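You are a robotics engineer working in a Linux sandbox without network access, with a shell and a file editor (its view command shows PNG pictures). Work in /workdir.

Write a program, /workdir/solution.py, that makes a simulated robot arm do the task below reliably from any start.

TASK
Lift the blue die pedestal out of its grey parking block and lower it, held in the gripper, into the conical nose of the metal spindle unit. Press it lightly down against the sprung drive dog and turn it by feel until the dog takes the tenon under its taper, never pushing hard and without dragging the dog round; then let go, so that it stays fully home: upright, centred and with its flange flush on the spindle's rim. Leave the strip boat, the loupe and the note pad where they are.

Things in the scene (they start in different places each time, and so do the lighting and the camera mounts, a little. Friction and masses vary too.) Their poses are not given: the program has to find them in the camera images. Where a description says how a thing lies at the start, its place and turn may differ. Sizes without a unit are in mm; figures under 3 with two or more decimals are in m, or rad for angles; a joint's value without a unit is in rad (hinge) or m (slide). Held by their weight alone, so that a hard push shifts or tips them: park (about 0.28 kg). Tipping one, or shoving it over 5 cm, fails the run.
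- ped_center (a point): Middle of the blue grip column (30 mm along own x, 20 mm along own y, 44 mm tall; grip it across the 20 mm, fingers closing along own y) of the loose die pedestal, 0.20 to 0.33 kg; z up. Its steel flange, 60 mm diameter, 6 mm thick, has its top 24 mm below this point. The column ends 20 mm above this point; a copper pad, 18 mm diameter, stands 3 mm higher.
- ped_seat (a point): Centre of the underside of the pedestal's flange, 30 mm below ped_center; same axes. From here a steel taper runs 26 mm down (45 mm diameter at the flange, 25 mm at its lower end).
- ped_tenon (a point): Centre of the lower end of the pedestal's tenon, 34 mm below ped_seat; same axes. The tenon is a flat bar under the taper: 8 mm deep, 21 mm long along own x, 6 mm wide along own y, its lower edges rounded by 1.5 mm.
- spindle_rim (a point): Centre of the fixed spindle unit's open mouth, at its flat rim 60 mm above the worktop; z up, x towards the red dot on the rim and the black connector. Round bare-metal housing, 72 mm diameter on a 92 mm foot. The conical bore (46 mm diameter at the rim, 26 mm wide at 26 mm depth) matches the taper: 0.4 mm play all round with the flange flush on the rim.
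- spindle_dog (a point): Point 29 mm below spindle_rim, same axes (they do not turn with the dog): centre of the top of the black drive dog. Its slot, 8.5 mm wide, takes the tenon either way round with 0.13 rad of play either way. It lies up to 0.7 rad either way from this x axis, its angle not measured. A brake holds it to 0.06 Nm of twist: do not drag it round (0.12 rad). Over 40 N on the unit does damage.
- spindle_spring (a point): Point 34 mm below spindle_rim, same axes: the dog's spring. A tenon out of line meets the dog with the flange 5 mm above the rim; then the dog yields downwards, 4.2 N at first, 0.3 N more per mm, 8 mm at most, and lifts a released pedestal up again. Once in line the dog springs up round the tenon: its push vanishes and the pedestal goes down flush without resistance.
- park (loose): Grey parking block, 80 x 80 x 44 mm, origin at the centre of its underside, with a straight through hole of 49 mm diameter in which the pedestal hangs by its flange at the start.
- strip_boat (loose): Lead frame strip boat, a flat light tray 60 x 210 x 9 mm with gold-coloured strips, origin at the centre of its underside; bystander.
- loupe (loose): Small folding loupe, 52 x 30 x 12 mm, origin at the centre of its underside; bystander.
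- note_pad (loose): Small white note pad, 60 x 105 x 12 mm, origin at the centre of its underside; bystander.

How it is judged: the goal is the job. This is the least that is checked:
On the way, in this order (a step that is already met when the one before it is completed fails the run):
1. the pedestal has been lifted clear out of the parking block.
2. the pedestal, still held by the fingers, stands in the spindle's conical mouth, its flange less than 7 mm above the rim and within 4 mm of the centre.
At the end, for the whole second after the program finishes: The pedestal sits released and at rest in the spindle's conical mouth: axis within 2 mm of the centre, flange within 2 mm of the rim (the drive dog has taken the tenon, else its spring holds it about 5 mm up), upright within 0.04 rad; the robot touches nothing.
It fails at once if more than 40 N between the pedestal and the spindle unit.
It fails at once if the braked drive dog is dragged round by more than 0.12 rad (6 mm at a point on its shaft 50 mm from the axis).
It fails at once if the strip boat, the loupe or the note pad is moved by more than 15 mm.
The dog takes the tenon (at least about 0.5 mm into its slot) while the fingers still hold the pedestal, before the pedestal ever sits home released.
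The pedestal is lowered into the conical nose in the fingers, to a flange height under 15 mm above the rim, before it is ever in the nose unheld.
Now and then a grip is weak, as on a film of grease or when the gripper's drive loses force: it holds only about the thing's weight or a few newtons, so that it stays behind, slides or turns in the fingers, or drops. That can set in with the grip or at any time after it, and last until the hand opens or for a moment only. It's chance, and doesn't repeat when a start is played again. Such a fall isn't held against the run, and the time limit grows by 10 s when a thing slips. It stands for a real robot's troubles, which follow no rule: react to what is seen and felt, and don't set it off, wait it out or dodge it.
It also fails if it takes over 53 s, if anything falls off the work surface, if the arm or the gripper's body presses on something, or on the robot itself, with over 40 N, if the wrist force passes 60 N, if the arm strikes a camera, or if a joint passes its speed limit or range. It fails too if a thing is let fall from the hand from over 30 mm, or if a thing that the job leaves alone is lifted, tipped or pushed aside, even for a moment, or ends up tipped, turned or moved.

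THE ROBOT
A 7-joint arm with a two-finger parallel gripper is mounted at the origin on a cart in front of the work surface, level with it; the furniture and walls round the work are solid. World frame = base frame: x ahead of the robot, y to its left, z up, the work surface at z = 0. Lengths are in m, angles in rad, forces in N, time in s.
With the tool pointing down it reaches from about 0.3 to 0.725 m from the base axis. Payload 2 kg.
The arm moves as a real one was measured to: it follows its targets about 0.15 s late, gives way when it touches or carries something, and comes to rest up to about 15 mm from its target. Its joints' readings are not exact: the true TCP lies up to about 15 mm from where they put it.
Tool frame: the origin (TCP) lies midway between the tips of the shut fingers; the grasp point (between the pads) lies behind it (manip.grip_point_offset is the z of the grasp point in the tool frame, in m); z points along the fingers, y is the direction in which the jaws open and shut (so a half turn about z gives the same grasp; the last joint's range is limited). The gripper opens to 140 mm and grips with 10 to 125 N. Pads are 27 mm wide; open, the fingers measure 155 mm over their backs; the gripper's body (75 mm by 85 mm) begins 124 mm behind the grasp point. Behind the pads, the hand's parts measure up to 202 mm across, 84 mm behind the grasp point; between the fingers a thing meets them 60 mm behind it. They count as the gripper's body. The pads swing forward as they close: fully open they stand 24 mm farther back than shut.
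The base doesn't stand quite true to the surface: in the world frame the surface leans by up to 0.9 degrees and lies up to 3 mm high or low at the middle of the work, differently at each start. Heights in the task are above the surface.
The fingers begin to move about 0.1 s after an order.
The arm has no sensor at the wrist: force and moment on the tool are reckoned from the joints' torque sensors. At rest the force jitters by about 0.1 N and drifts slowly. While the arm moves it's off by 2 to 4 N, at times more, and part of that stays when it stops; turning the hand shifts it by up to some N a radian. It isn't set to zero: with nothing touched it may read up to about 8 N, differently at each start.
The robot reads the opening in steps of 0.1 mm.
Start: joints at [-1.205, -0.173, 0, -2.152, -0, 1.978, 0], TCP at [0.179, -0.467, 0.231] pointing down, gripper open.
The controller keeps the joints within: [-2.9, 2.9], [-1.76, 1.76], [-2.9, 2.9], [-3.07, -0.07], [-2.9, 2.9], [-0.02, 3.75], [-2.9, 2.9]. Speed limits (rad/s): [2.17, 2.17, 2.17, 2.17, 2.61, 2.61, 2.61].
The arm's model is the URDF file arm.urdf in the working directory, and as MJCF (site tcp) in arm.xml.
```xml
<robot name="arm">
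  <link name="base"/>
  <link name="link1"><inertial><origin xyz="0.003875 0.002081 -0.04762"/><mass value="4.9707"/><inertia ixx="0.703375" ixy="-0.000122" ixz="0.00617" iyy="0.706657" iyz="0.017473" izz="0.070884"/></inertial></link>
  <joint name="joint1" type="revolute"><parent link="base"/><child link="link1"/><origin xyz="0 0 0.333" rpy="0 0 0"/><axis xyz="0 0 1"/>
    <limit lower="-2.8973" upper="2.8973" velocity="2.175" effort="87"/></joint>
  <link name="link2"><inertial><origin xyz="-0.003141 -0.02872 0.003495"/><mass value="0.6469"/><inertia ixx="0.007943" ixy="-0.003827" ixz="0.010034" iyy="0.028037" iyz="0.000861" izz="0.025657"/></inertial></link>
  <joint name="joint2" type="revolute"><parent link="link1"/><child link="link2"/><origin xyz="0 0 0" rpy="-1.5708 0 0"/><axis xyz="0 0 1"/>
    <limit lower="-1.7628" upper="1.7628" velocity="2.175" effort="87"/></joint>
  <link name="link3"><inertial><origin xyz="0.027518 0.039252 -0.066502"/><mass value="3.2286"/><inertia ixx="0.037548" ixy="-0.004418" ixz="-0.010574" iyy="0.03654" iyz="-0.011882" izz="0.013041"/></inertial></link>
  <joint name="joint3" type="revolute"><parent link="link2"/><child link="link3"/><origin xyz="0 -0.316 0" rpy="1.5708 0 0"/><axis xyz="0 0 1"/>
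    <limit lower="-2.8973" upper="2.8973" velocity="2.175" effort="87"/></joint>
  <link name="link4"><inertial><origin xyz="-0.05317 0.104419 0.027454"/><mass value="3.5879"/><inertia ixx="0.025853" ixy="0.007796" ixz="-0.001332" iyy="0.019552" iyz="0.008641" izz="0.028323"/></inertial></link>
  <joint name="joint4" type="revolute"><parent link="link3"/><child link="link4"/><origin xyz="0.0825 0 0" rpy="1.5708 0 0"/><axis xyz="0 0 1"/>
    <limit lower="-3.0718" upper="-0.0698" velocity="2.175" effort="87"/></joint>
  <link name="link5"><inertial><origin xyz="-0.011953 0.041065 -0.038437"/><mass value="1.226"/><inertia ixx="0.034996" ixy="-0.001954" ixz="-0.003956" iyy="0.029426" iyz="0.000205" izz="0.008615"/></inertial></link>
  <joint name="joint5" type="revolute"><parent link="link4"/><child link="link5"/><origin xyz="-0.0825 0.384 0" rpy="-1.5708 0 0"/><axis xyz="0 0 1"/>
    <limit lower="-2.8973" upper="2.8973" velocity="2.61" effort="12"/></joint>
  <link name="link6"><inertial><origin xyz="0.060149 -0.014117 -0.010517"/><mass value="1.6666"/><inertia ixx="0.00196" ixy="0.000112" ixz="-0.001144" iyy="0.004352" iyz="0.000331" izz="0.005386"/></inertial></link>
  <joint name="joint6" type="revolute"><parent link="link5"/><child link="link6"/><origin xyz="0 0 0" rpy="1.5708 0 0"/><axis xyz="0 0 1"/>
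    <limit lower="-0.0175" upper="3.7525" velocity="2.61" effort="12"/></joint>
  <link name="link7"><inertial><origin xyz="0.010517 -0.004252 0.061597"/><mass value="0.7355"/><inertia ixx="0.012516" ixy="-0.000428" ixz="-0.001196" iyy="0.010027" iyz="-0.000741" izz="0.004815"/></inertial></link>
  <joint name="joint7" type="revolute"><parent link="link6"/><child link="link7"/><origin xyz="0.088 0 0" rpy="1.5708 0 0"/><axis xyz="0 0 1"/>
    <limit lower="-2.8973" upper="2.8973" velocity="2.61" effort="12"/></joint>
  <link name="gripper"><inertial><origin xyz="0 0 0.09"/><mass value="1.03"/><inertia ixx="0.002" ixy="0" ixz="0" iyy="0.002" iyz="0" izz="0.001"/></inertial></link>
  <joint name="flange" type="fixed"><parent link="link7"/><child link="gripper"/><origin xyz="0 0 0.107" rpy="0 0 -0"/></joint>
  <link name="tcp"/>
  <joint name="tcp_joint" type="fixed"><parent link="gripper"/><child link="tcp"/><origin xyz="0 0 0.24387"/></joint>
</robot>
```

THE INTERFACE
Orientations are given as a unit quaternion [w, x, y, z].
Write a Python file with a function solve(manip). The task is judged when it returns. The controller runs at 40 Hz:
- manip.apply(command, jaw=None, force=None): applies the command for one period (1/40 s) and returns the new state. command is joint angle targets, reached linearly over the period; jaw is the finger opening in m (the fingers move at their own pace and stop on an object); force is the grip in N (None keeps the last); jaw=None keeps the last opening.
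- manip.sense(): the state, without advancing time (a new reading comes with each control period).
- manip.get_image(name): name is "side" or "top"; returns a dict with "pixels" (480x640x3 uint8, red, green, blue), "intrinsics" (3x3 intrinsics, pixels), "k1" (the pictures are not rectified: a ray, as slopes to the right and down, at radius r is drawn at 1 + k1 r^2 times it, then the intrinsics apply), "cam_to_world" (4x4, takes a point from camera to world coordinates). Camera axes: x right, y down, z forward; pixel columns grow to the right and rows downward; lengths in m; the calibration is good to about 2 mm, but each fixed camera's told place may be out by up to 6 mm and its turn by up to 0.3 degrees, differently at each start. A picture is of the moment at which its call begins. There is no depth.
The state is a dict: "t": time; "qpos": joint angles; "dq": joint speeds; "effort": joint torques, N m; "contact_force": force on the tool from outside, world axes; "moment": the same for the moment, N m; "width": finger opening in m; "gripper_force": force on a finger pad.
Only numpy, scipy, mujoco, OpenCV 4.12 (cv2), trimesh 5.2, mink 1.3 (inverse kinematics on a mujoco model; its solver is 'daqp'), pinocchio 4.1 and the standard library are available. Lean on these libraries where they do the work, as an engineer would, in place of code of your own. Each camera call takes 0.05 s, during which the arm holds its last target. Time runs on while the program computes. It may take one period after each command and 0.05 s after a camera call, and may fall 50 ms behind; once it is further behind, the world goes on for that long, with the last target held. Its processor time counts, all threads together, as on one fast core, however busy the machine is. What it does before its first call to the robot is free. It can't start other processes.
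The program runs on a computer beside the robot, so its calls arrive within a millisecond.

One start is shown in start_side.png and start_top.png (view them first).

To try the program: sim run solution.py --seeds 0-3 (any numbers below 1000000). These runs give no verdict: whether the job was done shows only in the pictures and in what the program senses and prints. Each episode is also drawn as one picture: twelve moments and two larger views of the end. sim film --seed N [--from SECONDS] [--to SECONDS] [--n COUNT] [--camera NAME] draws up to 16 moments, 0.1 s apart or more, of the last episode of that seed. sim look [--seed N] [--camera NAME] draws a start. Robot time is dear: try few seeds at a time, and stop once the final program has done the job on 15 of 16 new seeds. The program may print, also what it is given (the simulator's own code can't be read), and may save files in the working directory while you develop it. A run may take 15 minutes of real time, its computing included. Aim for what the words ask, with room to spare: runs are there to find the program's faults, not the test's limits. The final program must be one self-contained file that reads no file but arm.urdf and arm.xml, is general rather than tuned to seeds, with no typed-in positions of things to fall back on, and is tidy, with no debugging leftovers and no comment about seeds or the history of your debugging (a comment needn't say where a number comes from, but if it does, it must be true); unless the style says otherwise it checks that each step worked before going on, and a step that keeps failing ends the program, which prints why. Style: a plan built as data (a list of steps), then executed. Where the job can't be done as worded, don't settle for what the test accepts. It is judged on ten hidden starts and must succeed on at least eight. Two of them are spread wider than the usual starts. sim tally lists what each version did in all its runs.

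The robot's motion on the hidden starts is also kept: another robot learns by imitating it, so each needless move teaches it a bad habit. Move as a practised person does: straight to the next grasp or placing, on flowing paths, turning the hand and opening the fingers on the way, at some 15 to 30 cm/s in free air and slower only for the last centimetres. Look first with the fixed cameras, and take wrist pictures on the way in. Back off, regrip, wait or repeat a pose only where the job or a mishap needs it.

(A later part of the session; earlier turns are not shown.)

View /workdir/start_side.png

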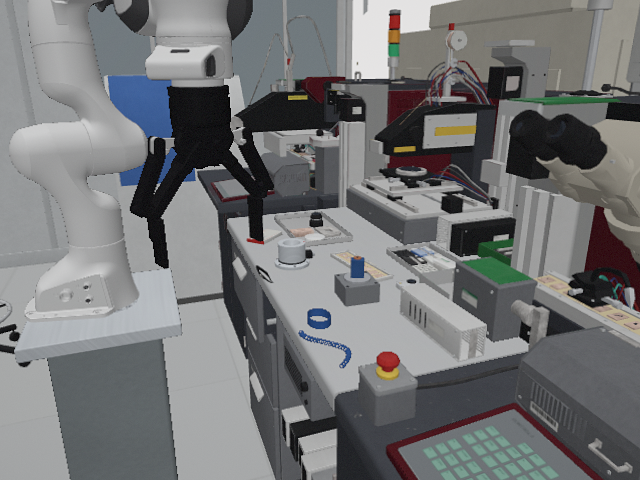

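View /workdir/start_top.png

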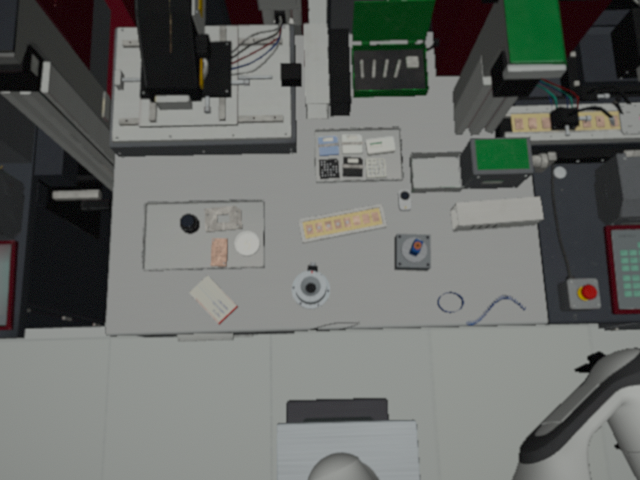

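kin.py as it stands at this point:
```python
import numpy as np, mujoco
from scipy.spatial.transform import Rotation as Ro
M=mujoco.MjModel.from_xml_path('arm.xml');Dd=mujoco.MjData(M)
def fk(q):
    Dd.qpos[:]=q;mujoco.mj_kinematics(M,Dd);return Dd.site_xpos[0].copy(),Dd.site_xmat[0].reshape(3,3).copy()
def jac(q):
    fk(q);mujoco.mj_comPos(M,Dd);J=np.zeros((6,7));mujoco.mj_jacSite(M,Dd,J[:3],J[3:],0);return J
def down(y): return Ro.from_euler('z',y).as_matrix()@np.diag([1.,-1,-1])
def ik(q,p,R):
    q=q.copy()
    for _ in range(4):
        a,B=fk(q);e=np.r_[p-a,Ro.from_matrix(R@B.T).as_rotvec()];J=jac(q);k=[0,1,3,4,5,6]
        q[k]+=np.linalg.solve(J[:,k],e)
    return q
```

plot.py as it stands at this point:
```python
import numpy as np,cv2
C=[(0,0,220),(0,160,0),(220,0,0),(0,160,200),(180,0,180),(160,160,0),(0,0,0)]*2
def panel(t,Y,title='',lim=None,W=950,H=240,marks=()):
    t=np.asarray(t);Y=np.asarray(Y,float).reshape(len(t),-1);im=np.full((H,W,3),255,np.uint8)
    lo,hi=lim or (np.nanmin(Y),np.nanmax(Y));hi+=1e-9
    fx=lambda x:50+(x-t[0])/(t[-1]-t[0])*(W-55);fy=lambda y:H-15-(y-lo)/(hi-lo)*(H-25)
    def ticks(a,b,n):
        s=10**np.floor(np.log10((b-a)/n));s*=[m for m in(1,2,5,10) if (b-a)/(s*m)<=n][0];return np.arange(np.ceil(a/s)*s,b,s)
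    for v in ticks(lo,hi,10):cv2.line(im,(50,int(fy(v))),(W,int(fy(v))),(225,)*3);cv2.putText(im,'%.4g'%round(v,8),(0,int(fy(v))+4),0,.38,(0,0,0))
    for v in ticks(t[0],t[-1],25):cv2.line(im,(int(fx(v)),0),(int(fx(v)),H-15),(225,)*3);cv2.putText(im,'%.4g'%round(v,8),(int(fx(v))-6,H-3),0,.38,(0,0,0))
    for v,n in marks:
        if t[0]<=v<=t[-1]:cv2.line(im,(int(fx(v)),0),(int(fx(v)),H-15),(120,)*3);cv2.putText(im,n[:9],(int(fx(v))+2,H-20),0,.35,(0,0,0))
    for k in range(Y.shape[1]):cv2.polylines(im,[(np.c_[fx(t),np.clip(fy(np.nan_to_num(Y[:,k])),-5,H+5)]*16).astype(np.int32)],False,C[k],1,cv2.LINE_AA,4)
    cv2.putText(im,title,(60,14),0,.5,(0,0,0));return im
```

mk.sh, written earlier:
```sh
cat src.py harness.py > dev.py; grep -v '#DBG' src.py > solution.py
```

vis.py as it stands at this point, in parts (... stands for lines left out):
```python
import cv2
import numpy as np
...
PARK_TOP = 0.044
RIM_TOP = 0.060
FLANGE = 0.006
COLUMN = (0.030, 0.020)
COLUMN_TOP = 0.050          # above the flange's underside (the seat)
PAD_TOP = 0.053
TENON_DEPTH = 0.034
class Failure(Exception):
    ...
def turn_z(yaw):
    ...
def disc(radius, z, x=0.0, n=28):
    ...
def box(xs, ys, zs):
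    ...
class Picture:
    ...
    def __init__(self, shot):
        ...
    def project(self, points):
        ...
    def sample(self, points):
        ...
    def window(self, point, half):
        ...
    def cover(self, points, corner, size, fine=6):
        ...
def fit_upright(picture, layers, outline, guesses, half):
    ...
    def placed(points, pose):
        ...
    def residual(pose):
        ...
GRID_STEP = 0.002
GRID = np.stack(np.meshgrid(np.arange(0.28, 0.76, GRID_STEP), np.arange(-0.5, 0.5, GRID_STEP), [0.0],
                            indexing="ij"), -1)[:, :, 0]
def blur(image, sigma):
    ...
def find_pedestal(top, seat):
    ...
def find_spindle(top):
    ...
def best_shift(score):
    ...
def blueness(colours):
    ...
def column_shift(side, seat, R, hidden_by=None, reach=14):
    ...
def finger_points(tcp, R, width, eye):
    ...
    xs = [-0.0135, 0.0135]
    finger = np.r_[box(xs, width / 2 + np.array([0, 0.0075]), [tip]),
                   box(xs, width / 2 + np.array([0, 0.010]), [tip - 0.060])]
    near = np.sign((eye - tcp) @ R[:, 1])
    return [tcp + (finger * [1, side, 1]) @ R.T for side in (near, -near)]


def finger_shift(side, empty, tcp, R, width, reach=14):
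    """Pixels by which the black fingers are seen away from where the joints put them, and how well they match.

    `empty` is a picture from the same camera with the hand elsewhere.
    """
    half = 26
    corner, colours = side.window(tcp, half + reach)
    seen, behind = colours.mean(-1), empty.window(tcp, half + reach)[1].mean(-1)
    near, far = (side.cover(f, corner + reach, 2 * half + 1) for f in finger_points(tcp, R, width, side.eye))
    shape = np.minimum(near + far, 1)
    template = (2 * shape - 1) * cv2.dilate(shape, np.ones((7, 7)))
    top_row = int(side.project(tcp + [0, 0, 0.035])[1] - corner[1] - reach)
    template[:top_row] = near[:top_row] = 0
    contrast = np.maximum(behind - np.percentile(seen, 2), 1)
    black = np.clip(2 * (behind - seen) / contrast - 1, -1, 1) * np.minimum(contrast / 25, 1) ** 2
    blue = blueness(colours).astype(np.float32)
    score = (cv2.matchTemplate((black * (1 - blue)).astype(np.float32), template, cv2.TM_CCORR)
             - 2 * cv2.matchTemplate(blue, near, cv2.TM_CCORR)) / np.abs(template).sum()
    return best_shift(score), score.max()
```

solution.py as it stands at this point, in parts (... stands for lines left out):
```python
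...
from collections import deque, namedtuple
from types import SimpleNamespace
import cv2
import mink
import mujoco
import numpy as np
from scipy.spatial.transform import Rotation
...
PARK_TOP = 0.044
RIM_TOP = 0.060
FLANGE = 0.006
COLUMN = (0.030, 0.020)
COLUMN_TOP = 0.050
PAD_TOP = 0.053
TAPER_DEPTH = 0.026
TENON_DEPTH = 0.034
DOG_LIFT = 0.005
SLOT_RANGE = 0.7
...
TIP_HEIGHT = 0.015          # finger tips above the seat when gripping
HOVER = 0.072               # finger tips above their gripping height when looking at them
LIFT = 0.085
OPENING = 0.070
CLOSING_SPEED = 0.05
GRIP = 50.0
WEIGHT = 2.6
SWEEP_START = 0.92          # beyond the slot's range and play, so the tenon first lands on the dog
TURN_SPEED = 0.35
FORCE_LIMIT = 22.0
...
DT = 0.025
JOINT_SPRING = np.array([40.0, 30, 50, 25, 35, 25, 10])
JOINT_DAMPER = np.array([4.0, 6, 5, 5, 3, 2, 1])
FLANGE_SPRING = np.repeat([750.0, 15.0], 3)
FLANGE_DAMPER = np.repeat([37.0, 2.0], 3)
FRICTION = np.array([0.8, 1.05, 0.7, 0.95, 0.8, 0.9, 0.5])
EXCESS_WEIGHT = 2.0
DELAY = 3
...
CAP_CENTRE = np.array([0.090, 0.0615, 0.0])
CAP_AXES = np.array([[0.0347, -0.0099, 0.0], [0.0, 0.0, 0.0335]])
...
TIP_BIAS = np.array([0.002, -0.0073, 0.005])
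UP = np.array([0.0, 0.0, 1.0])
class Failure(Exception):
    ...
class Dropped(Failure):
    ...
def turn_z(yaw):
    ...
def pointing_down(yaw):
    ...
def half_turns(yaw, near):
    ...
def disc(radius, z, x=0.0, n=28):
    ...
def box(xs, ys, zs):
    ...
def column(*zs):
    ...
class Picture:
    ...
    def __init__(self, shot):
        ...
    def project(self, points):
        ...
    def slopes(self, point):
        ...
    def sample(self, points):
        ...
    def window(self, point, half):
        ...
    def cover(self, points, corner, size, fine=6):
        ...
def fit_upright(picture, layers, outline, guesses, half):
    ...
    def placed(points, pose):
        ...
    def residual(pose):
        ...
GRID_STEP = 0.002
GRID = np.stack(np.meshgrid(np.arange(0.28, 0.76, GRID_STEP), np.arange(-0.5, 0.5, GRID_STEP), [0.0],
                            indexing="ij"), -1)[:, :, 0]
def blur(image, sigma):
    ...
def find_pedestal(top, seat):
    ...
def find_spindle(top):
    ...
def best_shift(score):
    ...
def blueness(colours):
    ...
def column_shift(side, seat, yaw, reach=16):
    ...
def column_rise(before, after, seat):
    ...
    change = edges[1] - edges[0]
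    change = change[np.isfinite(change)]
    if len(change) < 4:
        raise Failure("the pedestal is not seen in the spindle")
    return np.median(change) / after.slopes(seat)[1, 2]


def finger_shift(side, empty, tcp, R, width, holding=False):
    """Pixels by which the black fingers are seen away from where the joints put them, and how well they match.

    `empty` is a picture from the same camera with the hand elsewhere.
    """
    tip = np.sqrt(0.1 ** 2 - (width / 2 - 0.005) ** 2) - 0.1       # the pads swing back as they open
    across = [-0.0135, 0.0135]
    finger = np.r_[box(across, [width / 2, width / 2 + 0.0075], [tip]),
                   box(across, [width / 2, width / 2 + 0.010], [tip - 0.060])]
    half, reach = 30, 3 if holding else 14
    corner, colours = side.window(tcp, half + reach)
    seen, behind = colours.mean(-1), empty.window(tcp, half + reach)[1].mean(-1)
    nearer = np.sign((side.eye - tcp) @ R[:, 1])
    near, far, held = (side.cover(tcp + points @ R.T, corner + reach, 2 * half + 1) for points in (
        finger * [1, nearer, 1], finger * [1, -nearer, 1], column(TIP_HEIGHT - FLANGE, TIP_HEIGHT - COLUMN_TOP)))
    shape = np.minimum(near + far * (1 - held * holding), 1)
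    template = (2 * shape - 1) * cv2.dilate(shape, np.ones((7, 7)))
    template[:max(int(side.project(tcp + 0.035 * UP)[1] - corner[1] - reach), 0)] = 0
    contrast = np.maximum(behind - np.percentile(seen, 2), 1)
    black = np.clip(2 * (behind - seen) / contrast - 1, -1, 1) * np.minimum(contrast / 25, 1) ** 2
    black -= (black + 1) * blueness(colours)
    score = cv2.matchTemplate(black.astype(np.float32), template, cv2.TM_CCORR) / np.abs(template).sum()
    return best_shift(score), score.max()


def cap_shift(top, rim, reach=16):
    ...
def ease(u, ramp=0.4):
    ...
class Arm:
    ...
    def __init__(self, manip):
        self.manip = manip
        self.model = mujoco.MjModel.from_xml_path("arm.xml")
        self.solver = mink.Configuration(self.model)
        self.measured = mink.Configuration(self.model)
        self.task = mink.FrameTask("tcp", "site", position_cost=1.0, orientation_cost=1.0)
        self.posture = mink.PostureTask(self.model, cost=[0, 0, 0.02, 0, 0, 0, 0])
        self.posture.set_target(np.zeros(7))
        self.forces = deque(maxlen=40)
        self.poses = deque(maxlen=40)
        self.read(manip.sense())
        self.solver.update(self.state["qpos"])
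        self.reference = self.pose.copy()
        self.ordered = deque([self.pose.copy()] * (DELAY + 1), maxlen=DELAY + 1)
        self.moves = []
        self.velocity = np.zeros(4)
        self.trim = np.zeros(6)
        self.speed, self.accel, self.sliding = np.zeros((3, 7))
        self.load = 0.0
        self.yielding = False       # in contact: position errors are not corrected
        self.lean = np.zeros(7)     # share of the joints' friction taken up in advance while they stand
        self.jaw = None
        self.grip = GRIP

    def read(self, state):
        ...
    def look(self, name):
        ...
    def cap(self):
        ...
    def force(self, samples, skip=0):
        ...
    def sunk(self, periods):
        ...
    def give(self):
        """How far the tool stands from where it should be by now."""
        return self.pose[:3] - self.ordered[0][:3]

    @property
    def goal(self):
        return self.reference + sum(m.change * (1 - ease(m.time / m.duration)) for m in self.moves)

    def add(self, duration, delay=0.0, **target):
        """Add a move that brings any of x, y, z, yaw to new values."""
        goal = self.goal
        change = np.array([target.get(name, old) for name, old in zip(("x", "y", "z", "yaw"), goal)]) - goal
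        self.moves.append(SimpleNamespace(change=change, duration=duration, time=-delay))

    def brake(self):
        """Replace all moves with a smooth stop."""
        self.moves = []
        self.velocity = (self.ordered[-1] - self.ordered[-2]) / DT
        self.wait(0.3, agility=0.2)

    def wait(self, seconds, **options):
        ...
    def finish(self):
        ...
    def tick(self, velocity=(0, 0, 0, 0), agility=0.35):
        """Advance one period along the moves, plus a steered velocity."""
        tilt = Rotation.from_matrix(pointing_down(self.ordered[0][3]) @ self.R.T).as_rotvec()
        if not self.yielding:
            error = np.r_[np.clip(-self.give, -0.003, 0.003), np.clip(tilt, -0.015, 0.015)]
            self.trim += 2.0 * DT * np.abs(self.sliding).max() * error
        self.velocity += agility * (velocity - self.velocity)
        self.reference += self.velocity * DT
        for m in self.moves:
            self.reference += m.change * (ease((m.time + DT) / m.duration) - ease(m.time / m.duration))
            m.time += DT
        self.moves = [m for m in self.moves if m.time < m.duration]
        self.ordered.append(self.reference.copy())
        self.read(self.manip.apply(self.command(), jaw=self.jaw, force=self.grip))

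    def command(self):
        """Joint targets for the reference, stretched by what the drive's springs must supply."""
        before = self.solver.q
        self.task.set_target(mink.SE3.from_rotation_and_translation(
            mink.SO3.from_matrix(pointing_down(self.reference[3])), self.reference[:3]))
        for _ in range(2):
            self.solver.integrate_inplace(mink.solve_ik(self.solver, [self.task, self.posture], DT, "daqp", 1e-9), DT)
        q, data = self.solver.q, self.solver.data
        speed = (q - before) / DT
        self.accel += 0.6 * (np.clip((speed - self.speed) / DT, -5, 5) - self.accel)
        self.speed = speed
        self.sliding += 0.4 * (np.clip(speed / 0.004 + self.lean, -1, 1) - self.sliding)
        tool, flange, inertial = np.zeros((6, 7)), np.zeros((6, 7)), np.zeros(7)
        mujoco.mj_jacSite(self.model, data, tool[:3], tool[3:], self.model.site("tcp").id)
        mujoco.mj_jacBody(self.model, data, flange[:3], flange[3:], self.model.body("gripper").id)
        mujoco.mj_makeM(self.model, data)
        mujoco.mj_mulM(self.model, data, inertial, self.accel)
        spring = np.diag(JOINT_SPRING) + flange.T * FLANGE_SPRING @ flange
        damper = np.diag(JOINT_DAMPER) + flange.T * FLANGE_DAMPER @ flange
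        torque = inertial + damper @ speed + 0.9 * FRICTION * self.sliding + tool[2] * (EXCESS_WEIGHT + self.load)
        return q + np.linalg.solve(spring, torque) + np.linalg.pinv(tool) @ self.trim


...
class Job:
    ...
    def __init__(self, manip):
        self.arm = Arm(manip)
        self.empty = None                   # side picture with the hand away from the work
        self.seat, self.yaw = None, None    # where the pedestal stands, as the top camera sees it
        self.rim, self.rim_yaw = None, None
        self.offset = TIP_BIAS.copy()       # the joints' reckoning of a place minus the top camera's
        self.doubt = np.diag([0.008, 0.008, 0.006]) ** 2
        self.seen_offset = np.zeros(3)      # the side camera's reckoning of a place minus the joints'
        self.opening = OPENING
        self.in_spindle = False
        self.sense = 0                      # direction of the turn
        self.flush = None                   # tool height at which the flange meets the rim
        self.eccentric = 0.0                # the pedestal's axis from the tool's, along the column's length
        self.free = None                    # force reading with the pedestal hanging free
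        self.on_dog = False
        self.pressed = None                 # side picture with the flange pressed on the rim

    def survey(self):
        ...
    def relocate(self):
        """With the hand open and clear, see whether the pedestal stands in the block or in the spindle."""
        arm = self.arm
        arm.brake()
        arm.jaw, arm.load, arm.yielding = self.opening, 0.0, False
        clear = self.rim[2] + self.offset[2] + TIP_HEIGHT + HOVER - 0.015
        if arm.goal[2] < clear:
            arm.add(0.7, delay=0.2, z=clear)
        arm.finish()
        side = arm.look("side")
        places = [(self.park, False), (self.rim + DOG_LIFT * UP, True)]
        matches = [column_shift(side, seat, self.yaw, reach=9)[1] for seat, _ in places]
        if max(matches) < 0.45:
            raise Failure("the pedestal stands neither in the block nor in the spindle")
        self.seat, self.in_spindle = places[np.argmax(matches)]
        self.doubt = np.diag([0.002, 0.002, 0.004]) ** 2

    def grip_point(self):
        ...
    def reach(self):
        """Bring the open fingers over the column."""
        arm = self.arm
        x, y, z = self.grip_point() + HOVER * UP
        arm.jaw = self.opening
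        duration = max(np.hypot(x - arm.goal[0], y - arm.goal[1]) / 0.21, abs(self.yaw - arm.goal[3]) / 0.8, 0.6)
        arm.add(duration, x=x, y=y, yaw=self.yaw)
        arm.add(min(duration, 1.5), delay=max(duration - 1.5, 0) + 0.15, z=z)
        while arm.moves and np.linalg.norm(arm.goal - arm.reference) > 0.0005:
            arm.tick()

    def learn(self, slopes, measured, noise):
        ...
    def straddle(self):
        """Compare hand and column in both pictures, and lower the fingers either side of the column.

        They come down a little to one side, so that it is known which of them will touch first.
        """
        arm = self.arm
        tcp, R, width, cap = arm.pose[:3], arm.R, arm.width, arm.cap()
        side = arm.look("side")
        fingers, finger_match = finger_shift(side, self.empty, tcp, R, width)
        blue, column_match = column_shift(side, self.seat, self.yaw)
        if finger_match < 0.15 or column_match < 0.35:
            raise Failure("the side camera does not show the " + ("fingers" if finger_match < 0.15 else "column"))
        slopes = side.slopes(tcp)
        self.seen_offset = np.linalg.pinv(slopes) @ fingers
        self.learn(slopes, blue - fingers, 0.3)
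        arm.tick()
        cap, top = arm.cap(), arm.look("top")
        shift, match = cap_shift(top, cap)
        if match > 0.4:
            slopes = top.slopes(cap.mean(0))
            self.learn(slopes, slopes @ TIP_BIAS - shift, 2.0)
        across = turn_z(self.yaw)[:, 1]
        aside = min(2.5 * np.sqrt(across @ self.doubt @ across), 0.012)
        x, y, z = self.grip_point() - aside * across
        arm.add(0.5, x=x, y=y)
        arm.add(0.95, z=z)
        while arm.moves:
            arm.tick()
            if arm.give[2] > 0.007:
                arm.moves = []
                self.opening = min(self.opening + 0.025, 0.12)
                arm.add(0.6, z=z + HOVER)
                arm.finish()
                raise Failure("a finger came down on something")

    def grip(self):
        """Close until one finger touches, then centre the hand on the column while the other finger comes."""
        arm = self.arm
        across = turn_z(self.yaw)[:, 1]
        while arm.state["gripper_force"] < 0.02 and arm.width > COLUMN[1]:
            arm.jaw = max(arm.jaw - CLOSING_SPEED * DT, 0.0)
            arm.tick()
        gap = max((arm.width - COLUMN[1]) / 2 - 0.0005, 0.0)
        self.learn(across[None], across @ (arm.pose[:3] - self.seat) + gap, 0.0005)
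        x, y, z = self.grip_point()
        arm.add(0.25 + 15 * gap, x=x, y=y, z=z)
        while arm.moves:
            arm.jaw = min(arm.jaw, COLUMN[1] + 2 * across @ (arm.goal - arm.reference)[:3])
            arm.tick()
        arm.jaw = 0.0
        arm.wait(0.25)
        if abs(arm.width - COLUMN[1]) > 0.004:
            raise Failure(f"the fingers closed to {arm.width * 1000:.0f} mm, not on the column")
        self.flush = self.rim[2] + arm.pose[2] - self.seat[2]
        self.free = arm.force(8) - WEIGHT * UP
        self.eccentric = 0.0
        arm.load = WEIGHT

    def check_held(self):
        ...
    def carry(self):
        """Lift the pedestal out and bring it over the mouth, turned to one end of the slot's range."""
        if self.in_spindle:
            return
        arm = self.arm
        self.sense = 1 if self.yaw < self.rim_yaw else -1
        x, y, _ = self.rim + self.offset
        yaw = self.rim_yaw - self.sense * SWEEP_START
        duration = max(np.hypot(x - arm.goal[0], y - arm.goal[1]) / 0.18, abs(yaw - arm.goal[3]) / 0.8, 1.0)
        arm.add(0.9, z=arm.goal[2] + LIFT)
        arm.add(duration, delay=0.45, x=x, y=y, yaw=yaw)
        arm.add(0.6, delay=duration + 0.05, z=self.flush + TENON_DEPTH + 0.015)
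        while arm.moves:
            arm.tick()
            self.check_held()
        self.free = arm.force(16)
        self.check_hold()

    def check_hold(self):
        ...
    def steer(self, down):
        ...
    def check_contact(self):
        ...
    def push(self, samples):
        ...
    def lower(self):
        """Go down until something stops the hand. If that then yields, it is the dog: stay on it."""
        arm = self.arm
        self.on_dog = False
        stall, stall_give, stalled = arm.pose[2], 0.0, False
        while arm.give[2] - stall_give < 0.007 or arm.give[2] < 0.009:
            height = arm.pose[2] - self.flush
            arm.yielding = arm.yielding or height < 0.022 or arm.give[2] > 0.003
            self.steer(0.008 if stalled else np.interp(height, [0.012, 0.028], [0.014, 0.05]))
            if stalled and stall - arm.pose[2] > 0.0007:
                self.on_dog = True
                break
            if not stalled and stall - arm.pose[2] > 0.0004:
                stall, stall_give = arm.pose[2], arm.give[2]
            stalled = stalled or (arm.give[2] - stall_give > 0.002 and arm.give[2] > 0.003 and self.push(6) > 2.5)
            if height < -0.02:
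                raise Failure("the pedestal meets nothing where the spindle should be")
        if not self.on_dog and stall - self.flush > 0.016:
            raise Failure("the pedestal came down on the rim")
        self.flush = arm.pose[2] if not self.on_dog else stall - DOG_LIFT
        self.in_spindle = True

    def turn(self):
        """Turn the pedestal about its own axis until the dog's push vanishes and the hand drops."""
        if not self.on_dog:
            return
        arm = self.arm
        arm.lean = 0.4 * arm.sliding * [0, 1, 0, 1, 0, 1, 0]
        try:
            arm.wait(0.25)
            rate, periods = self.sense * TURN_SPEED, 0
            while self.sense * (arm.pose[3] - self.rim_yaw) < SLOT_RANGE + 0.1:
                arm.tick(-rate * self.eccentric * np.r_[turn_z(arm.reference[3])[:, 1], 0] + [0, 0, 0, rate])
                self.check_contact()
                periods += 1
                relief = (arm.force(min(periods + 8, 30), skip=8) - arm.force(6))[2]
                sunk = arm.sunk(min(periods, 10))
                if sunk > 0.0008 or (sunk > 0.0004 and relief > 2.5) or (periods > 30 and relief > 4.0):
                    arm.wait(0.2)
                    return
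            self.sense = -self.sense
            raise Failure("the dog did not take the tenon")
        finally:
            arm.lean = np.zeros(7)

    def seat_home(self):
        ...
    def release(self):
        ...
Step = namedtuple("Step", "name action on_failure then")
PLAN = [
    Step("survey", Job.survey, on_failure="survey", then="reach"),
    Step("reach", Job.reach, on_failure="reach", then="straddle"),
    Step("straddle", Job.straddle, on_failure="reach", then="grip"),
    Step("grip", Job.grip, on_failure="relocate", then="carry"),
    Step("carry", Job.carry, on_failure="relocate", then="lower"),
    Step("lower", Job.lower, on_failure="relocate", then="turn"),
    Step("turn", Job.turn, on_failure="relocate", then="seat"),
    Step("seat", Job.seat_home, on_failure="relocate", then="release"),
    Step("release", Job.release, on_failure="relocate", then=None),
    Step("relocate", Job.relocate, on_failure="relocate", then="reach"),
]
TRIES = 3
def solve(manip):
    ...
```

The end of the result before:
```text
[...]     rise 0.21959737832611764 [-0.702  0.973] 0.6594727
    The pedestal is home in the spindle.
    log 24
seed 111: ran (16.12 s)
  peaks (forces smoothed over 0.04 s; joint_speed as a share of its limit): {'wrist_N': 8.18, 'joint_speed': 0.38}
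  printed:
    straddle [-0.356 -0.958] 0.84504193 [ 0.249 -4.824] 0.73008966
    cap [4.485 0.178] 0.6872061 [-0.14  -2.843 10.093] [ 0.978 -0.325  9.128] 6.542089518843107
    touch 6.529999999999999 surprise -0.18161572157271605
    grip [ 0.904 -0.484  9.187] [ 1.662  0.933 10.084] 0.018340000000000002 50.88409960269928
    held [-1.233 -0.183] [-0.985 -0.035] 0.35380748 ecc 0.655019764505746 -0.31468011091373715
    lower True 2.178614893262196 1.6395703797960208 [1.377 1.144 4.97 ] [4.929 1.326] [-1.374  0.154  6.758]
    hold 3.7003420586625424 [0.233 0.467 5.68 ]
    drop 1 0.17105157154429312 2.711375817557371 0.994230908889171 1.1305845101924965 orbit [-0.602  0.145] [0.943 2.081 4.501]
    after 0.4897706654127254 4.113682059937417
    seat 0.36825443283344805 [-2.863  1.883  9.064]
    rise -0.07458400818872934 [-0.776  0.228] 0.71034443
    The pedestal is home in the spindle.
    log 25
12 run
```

```bash
cd /workdir; cat > pt.py <<'E'
import pickle,sys
from kin import *;from plot import *
from scipy.ndimage import uniform_filter1d as uf
cols=[]
for n in sys.argv[1:]:
    L,I,Mk=pickle.load(open(f'logs/{n}.pkl','rb'));t=np.array([s['t'] for s in L]);q=np.array([s['qpos'] for s in L]);cmd=np.array([s['cmd'] for s in L]);v=np.gradient(q,t,axis=0)
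    e=np.roll(cmd,3,0)-q;T=[]
    for x,ee,vv in zip(q,e,v):
        jac(x);J=np.zeros((6,7));mujoco.mj_jacBody(M,Dd,J[:3],J[3:],8);T.append(10*ee[6]-vv[6]+J[3:,6]@(15*J[3:]@ee-2*J[3:]@vv))
    T=np.array(T);t0=[a for a,b in Mk if b=='turn'][-1];t1=([a for a,b in Mk if b=='release']+[t[-1]])[0];m=(t>t0-.8)&(t<t1)
    P=np.array([s['pose'] for s in L]);F=np.array([s['contact_force'] for s in L]);k=dict(W=1900//len(sys.argv[1:]),marks=Mk,H=280)
    md=np.median(T[(t>t0+.6)&(t<t1-.7)])
    cols.append(np.vstack([panel(t[m],(P[m,:3]-P[m][-1,:3])*1e3,n,(-3,7),**k),panel(t[m],F[m]-F[m][:5].mean(0),'F',(-6,12),**k),panel(t[m],(T[m]-md)*np.sign(md),'tau7 %.2f'%md,(-.1,.1),**k),panel(t[m],P[m,3],'yaw',**k)]))
    r=np.abs(v)/np.r_[[2.17]*4,[2.61]*3];i=np.unravel_index(r.argmax(),r.shape);print(n,'speed',r.max(),t[i[0]],i[1])
cv2.imwrite('pics/p.png',np.hstack(cols))
E
python3 pt.py 5 20 23 24 22
```

View /workdir/pics/p.png

```text
5 speed 0.3406122167535373 1.075 0
20 speed 0.3555315047823391 1.275 0
23 speed 0.33975725059078427 1.0 0
24 speed 0.7374479063658183 5.625 6
22 speed 0.6460931316511594 6.425 6
```

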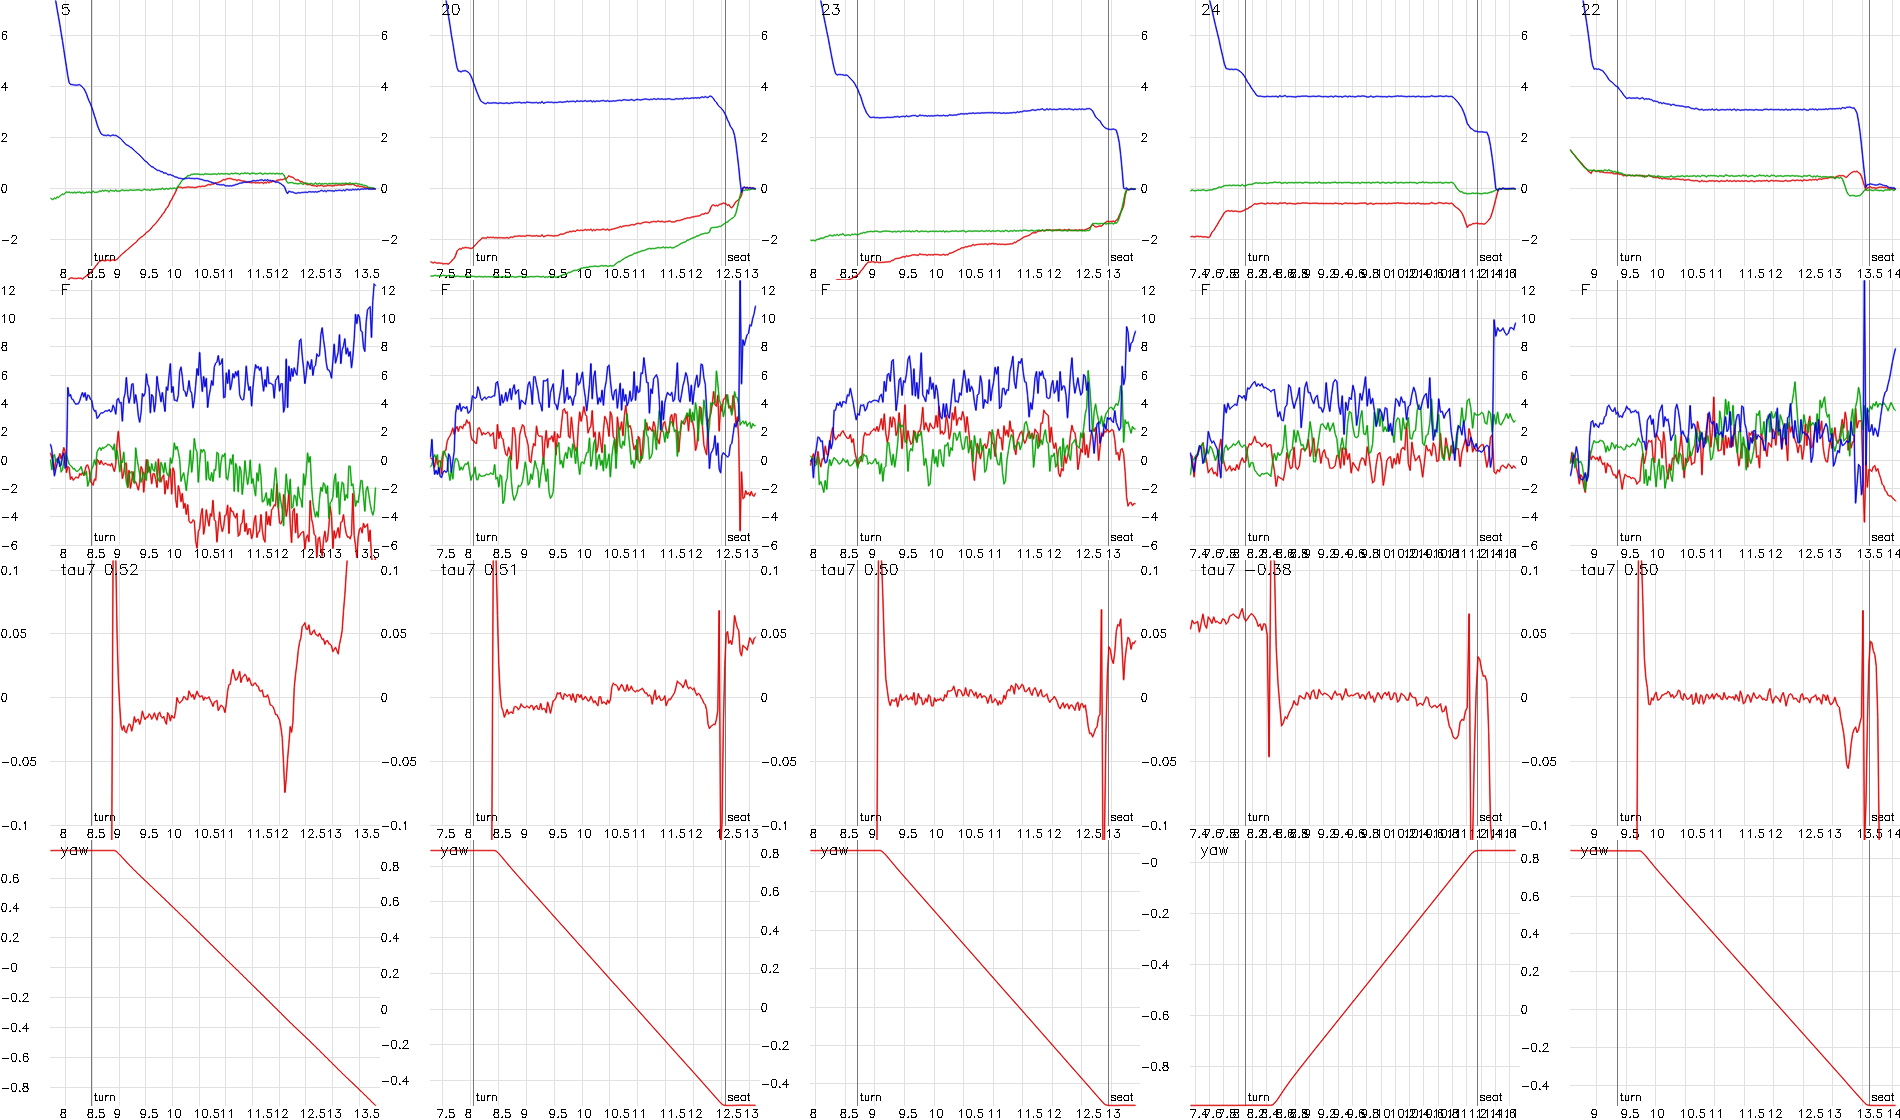

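```bash
cd /workdir; python3 - <<'E'
exec(open('ed.py').read())
rep(", width, holding=False):",", width, reach=14):")
between("    half, reach = 30, 3 if","    template = (2 * shape - 1) * cv2.dilate(shape, np.ones((7",'''    half = 30
    corner, colours = side.window(tcp, half + reach)
    seen, behind = colours.mean(-1), empty.window(tcp, half + reach)[1].mean(-1)
    shape = np.maximum(*[side.cover(tcp + (finger * [1, s, 1]) @ R.T, corner + reach, 2 * half + 1) for s in (1, -1)])
''')
rep("    black -= (black + 1) * blueness(colours)\n","")
between('''        self.check_hold()\n''',"    def steer",'''        side = arm.look("side")
        seat = arm.pose[:3] + self.seen_offset - TIP_HEIGHT * UP
        shift, match = column_shift(side, seat, yaw)
        slid = -shift[1] / side.slopes(seat)[1, 2]
        print('held', shift, match, slid*1e3) #DBG
        if match > 0.03 and slid > 0.006:
            self.flush += slid

''')
rep("        self.eccentric = 0.0                # the pedestal's axis from the tool's, along the column's length\n","")
rep("        self.eccentric = 0.0\n","")
rep("stall - arm.pose[2] > 0.0007","stall - arm.pose[2] > 0.0009")
rep("arm.lean = 0.4","arm.lean = 0.55")
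rep("Turn the pedestal about its own axis until","Turn until")
between("            rate, periods =","                    print('drop'",'''            twists = []
            while self.sense * (arm.pose[3] - self.rim_yaw) < SLOT_RANGE + 0.1:
                arm.tick([0, 0, 0, self.sense * TURN_SPEED])
                self.check_contact()
                twists.append(-self.sense * arm.wrist_torque)
                if self.dog_has_taken(twists):
''')
rep("arm.sunk(10)*1e3, relief, ","")
rep("    def turn(self):",'''    def dog_has_taken(self, twists):
        """Read the signs of the tenon going in, given the wrist's torque at each period of the turn.

        The hand drops, the dog's push and its rubbing vanish, and last of all the slot's wall resists.
        """
        arm = self.arm
        sunk = arm.sunk(min(len(twists), 10))
        if len(twists) < 28:
            return sunk > 0.0009
        twist = np.convolve(twists[16:][-26:], np.ones(3) / 3, "valid")
        eased, resisted = np.median(twist[:-6]) - twist[-1], twist[-1] - twist.min()
        relief = (arm.force(28, skip=8) - arm.force(6))[2]
        self.dbg = np.array([sunk*1e3, eased*1e3, resisted*1e3, relief]); self.hist.append(self.dbg) #DBG
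        return sunk > 0.0008 or (sunk > 0.0003 and (eased > 0.015 or relief > 2.5)) or relief > 4.0 or resisted > 0.045

    def turn(self):''')
rep("p0=arm.pose; mx=np.zeros(2)","p0=arm.pose; self.hist=[np.zeros(4)]*13; self.dbg=0")
rep("'orbit',","self.dbg, 'before', np.max(self.hist[:-12],0), 'orbit',")
rep("        self.read(self.manip.apply(self.command(), jaw=self.jaw, force=self.grip))\n",'''        self.commands.append(self.command())
        before = self.state["qpos"]
        self.read(self.manip.apply(self.commands[-1], jaw=self.jaw, force=GRIP))
        q = self.state["qpos"]
        self.wrist_torque = self.spring[6] @ (self.commands[0] - q) - self.damper[6] @ (q - before) / DT
''')
rep("        spring = np.diag","        self.spring = np.diag");rep("        damper = np.diag","        self.damper = np.diag");rep("+ damper @","+ self.damper @");rep("solve(spring,","solve(self.spring,")
rep("        self.grip = GRIP\n","        self.spring = self.damper = None\n        self.wrist_torque = 0.0     # what the drive puts on the last joint\n")
rep("        self.moves = []\n        self.velocity = np.zeros(4)","        self.commands = deque(maxlen=DELAY + 1)\n        self.moves = []\n        self.velocity = np.zeros(4)")
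rep("max(np.hypot(x - arm.goal[0], y - arm.goal[1]) / 0.21, abs(self.yaw - arm.goal[3]) / 0.8, 0.6)","max(arm.travel_time(x, y, self.yaw), 0.6)")
rep("max(np.hypot(x - arm.goal[0], y - arm.goal[1]) / 0.18, abs(yaw - arm.goal[3]) / 0.8, 1.0)","max(arm.travel_time(x, y, yaw), 1.0)")
rep("    def add(self,",'''    def travel_time(self, x, y, yaw):
        """Time for a level move at 0.2 m/s, or at 0.8 rad/s of the last joint if that takes longer."""
        x0, y0, _, yaw0 = self.goal
        wrist = yaw - yaw0 - np.arctan2(y, x) + np.arctan2(y0, x0)
        return max(np.hypot(x - x0, y - y0) / 0.2, abs(wrist) / 0.8)

    def add(self,''')
save()
E
sh mk.sh; sim run dev.py --seeds 112-131 | grep -v drawn > out2.txt; grep -vE '^ +(straddle \[|cap|grip \[|printed|hold)' out2.txt | sed -E 's/([0-9]\.[0-9]{2})[0-9]+/\1/g; s/\(forces smoothed.*limit\)//' | tr -s ' '
```

```text
seed 112: ran (13.79 s, 0.07 s of it while the program computed)
 peaks : {'wrist_N': 9.15, 'joint_speed': 0.49}
 touch 5.28 surprise -1.36
 held [ 0.46 -0.61] 0.46 -1.46
 lower True 6.31 1.00 [-1.03 -0.57 5.47] [-2.51 -0.57] [-2.53 -0.91 6.56]
 drop -1 0.54 2.63 [ 0.95 13.74 8.70 2.07] before [0.02 2.10 6.22 1.76] orbit [ 0.45 -0.61] [-0.63 -1.32 4.99]
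 after 0.81 5.22
 seat 0.73 [-2.83 -0.13 8.17]
 rise -0.04 [ 0.16 -0.25] 0.71
 The pedestal is home in the spindle.
 log 28
seed 113: ran (14.97 s)
 peaks : {'wrist_N': 11.49, 'joint_speed': 0.35}
 touch 5.87 surprise -1.71
 held [ 3.75 -1.39] 0.23 -3.11
 lower True 2.64 0.38 [-1.31 0.30 4.73] [-1.83 0.30] [-1.04 1.36 3.92]
 drop 1 -0.70 2.53 [ 0.83 -30.41 39.01 2.58] before [0. 0. 0. 0.] orbit [-0.77 -0.63] [-2.18 -0.34 4.21]
 after 0.29 5.75
 seat 0.11 [-2.58 0.50 10.82]
 rise 0.09 [ 3.43 -1.12] 0.65
 The pedestal is home in the spindle.
 log 29
seed 114: ran (13.75 s)
 peaks : {'wrist_N': 6.24, 'joint_speed': 0.52}
 touch 2.14 surprise -2.49
 held [-1.89 0.22] 0.16 0.58
 lower True 2.25 1.44 [ 0.98 -0.95 6.16] [ 9.13 -0.95] [ 1.16 -2.46 5.37]
 drop 1 -0.58 2.86 [ 0.59 16.75 0. 1.66] before [0.16 2.57 0.87 0. ] orbit [-0.39 -0.30] [ 0.53 -1.40 5.91]
 after 0.91 4.79
 seat 0.80 [-2.84 -2.18 5.66]
 rise -0.76 [-2.61 0.72] 0.69
 The pedestal is home in the spindle.
 log 26
seed 115: ran (13.05 s)
 peaks : {'wrist_N': 7.33, 'joint_speed': 0.53}
 touch 5.87 surprise -0.37
 held [-0.93 -0.44 ] 0.21 -1.11
 lower True 3.10 0.85 [ 1.23 -0.64 4.86] [ 1.77 -0.64] [ 0.41 -3.35 3.76]
 drop 1 -0.70 2.33 [ 0.79 1.06 18.04 2.76] before [0. 0. 0. 0.] orbit [0.11 0.96] [1.61 0.35 4.13]
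 after 0.97 0.45
 seat 0.21 [ 0.78 -1.29 6.70]
 rise -0.0 [-0.88 -0.17] 0.80
 The pedestal is home in the spindle.
 log 27
seed 116: ran (15.65 s)
 peaks : {'wrist_N': 6.64, 'joint_speed': 0.53}
 touch 4.04 surprise -2.72
 held [-1.04 -0.76] 0.23 -2.07
 lower True 4.36 1.06 [ 1.28 -0.11 5.16] [ 2.12 -0.11] [ 0.77 -1.50 3.96]
 drop 1 0.02 2.65 [ 0.39 27.62 22.03 2.47] before [ 0.04 8.34 10.37 1.35] orbit [-0.29 1.24] [1.31 1.16 4.71]
 after 1.04 0.75
 seat 0.23 [-3.20 1.38 8.62]
 rise 0.27 [-1.60 -0.18] 0.67
 The pedestal is home in the spindle.
 log 30
seed 117: ran (16.05 s)
 peaks : {'wrist_N': 8.81, 'joint_speed': 0.53}
 touch 5.87 surprise -1.06
 held [-0.04 -0.25 ] 0.44 -0.66
 lower True 6.14 1.89 [1.20 1.24 6.11] [4.09 1.37] [-1.71 0.44 5.96]
 drop 1 0.31 2.03 [ 0.62 27.70 29.30 1.63] before [ 0.27 14.58 7.43 2.12 ] orbit [-0.49 0.02] [0.86 1.51 5.12]
 after 0.19 2.63
 seat 0.10 [-2.59 3.87 9.58]
 rise 0.03 [-0.17 -0.35] 0.69
 The pedestal is home in the spindle.
 log 31
seed 118: ran (15.5 s, 0.07 s of it while the program computed)
 peaks : {'wrist_N': 6.5, 'joint_speed': 0.32}
 touch 3.38 surprise -1.49
 held [-0.44 -0.31] 0.52 -0.79
 lower True 4.64 0.68 [ 1.24 -0.56 5.48] [ 1.31 -0.56] [-0.23 2.24 3.93]
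 drop -1 -0.04 2.72 [ 0.80 19.34 0. 2.07] before [ 0.03 8.63 16.42 2.31] orbit [0.04 1.11] [1.56 0.70 5.10]
 after 0.69 -0.08
 seat 0.08 [-2.34 0.75 5.22]
 rise -0.0 [-0.34 -0.07] 0.73
 The pedestal is home in the spindle.
 log 32
seed 119: ran (15.93 s, 0.06 s of it while the program computed)
 peaks : {'wrist_N': 8.89, 'joint_speed': 0.4}
 touch 7.11 surprise 0.09
 held [0.25 0.23] 0.38 0.56
 lower True 5.60 0.95 [-0.79 -0.25 5.79] [-0.79 -0.25] [-0.66 0.06 6.15]
 drop 1 0.10 2.88 [ 0.46 42.31 0. 1.77] before [ 0.07 10.89 19.83 1.41] orbit [-0.76 -2.48] [-1.61 -2.87 5.58]
 after 0.12 2.42
 seat -0.12 [-4.04 4.03 8.98]
 rise -0.0 [0.39 0.31] 0.63
 The pedestal is home in the spindle.
 log 33
seed 120: ran (14.8 s)
 peaks : {'wrist_N': 9.35, 'joint_speed': 0.46}
 touch 12.75 surprise 5.97
 held [ 1.01 -1.05] 0.29 -2.55
 lower True 7.20 1.02 [-1.13 -1.28 4.87] [-3.07 -3.48] [-3.17 -0.32 4.68]
 drop 1 -0.59 2.79 [ 0.71 16.10 3.11 2.58] before [0.01 5.42 3.40 0.46 ] orbit [-0.55 -0.87 ] [-1.76 -2.11 4.62]
 after 0.54 4.41
 seat 0.34 [-3.41 2.08 9.84]
 rise -0.01 [ 1.08 -1.01] 0.72
 The pedestal is home in the spindle.
 log 34
seed 121: ran (17.22 s)
 peaks : {'wrist_N': 8.48, 'joint_speed': 0.54}
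 touch 9.60 surprise 2.85
 held [0.50 0.10] 0.51 0.24
 lower True 5.20 1.27 [-0.87 -1.26 5.32] [-1.58 -1.68 ] [-2.31 0.07 4.82]
 drop -1 -0.53 3.29 [ 0.41 21.56 0. 0.41] before [0.10 4.14 7.09 1.12] orbit [0.29 0.04] [-0.54 -1.17 5.52 ]
 after 0.03 3.34
 seat -0.08 [-4.20 -0.46 8.65]
 rise 0.06 [0.73 0.44] 0.64
 The pedestal is home in the spindle.
 log 36
seed 122: ran (15.85 s)
 peaks : {'wrist_N': 8.73, 'joint_speed': 0.5}
 touch 5.28 surprise -0.52
 held [-1.01 0.64] 0.39 1.74
 lower True 3.01 1.47 [1.33 0.53 5.15] [3.39 0.53] [-1.66 -1.16 5.57]
 drop 1 0.21 2.42 [ 0.81 11.26 37.76 1.94] before [ 0.04 23.11 9.05 1.08] orbit [-0.40 -0.06] [1.13 0.65 4.50]
 after 0.60 5.10
 seat 0.52 [-2.12 0.27 8.67]
 rise -0.01 [-0.72 0.84] 0.66
 The pedestal is home in the spindle.
 log 35
seed 123: ran (18.27 s)
 peaks : {'wrist_N': 10.93, 'joint_speed': 0.54}
 touch 4.63 surprise -2.51
 held [ 1.59 -0.45] 0.45 -1.01
 lower True 3.14 0.34 [-1.01 -0.82 4.85] [-3.85 -0.82 ] [-2.80 -1.59 5.96 ]
 drop -1 -0.62 3.30 [ 0.44 16.71 0. 1.51] before [ 0.03 5.72 10.85 1.11] orbit [-0.27 -0.35] [-1.42 -1.23 5.09]
 after 0.27 2.55
 seat 0.16 [-4.42 1.99 10.47]
 rise -0.04 [ 1.51 -0.07 ] 0.70
 The pedestal is home in the spindle.
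 log 37
seed 124: ran (15.85 s)
 peaks : {'wrist_N': 6.64, 'joint_speed': 0.32}
 touch 2.14 surprise -2.57
 held [-1.57 0.25] 0.67 0.69
 lower True 5.83 1.43 [1.11 1.01 5.31] [4.58 1.49] [ 0.25 -0.70 5.64]
 drop -1 -0.15 3.15 [ 0.29 6.94 45.26 1.87] before [ 0.04 11.74 9.85 1.46 ] orbit [0.22 0.08] [1.55 1.13 5.39]
 after 1.02 2.65
 seat 0.38 [-0.16 -0.59 7.51]
 rise 0.22 [-1.91 0.33] 0.72
 The pedestal is home in the spindle.
 log 38
seed 125: ran (14.02 s)
 peaks : {'wrist_N': 8.42, 'joint_speed': 0.55}
 touch 5.87 surprise -0.85
 held [-0.05 -0.23] 0.50 -0.55
 lower True 5.35 1.09 [-1.02 -1.04 5.72] [-2.07 -1.04] [-2.10 -3.41 7.39 ]
 drop -1 0.56 2.99 [ 0.43 36.16 8.36 1.46] before [0.02 0.73 3.43 0.76] orbit [ 0.09 -0.23] [-0.97 -1.39 5.64]
 after 0.80 6.22
 seat 0.71 [-0.89 -0. 9.73]
 rise -0.0 [ 0.07 -0.17] 0.64
 The pedestal is home in the spindle.
 log 39
seed 126: ran (14.8 s)
 peaks : {'wrist_N': 10.47, 'joint_speed': 0.35}
 touch 7.11 surprise 0.27
 held [ 1.40 -0.65] 0.07 -1.52
 lower True 6.45 0.70 [-1.08 -0.03 5.77] [-1.08 -0.03] [-2.78 1.86 6.82]
 drop 1 -0.23 2.52 [ 0.45 28.35 26.12 2.44] before [ 0.11 18.63 14.87 1.72] orbit [-0.79 -0.75] [-2.03 -0.88 5.18]
 after 0.55 7.41
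 seat 0.43 [-0.94 1.75 10.89]
 rise -0.0 [ 1.09 -0.26] 0.73
 The pedestal is home in the spindle.
 log 40
seed 127: ran (16.32 s)
 peaks : {'wrist_N': 11.17, 'joint_speed': 0.53}
 touch 5.28 surprise -0.05
 held [ 1.82 -0.86] 0.81 -1.92
 lower True 3.76 0.86 [-1.34 -1.05 4.37] [-2.98 -1.05] [-2.16 -0.14 4.21]
 drop -1 0.05 3.05 [ 0.33 7.04 34.74 2.90] before [ 0.03 14.21 11.90 1.74] orbit [-0.15 0.38] [-1.42 -0.62 4.46]
 after 1.17 -0.08
 seat 0.01 [-2.56 3.69 11.89]
 rise 0.05 [ 1.42 -0.99] 0.69
 The pedestal is home in the spindle.
 log 41
seed 128: ran (20.5 s)
 peaks : {'wrist_N': 11.66, 'joint_speed': 0.35}
 touch 3.38 surprise -1.30
 held [-1.32 0.45] 0.48 1.27
 lower False 0.70 6.23 [ 0.89 0.39 13.33] [4.11 0.39] [-2.79 -1.88 13.10]
 seat 0.0 [-2.79 -1.88 13.10]
 rise 4.47 [-1.80 -1.33] 0.64
 release: the dog lifted the pedestal again
 relocate [np.float32(-0.74), np.float32(0.65)]
 touch 0.0 surprise -1.79
 lower True 5.00 0.0 [0.73 0.84 4.27] [0.73 0.84 ] [-1.17 0.99 3.60]
 drop -1 0.44 3.03 [ 0.41 4.39 46.41 1.95] before [ 0.04 11.39 11.72 0.08] orbit [-0.28 -0.43] [0.37 0.38 4.34]
 after 2.09 -2.30
 seat 0.20 [-0.25 0.64 6.94]
 rise -0.28 [0.38 0.13 ] 0.75
 The pedestal is home in the spindle.
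 log 44
seed 129: ran (15.15 s)
 peaks : {'wrist_N': 7.02, 'joint_speed': 0.39}
 touch 5.28 surprise -1.16
 held [-0.95 0.21] 0.25 0.58
 lower True 6.27 1.95 [1.31 0.11 5.48] [2.22 0.11] [-0.64 0.00 4.70]
 drop 1 0.04 2.37 [ 0.63 22.01 0. 1.43] before [0.05 5.49 8.75 1.35] orbit [-0.17 -0.60] [ 1.40 -0.37 4.93 ]
 after 0.56 3.64
 seat 0.48 [-2.39 -0.75 5.91]
 rise 0.41 [-0.98 0.25] 0.66
 The pedestal is home in the spindle.
 log 42
seed 130: ran (15.72 s)
 peaks : {'wrist_N': 7.61, 'joint_speed': 0.37}
 touch 2.73 surprise -3.30
 held [-1.40 -0.01] 0.51 -0.05
 lower True 6.15 0.82 [ 1.28 -0.68 4.66] [ 1.59 -0.89] [-0.96 -2.31 4.22]
 drop -1 -0.37 2.50 [ 0.86 13.32 0.56 1.80] before [0.02 5.76 9.66 1.77] orbit [0.40 1.67] [1.90 0.99 4.07]
 after 1.20 -0.10
 seat 0.28 [-2.91 -2.45 7.40]
 rise 0.07 [-1.37 0.54] 0.63
 The pedestal is home in the spindle.
 log 43
seed 131: ran (15.57 s)
 peaks : {'wrist_N': 6.9, 'joint_speed': 0.53}
 touch 4.04 surprise -2.15
 held [-0.82 0.17] 0.24 0.43
 lower True 4.81 0.85 [ 1.16 -0.49 5.10] [ 1.62 -0.49] [-2.46 -0.42 4.27]
 drop 1 0.12 2.86 [ 0.37 26.11 0. 2.03] before [ 0.03 5.07 10.78 0.84] orbit [ 0.10 -0.39] [ 1.52 -0.89 4.86]
 after 0.42 0.64
 seat 0.22 [1.51 1.95 6.99]
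 rise 0.13 [-0.72 0.41] 0.66
 The pedestal is home in the spindle.
 log 45
20 run
```

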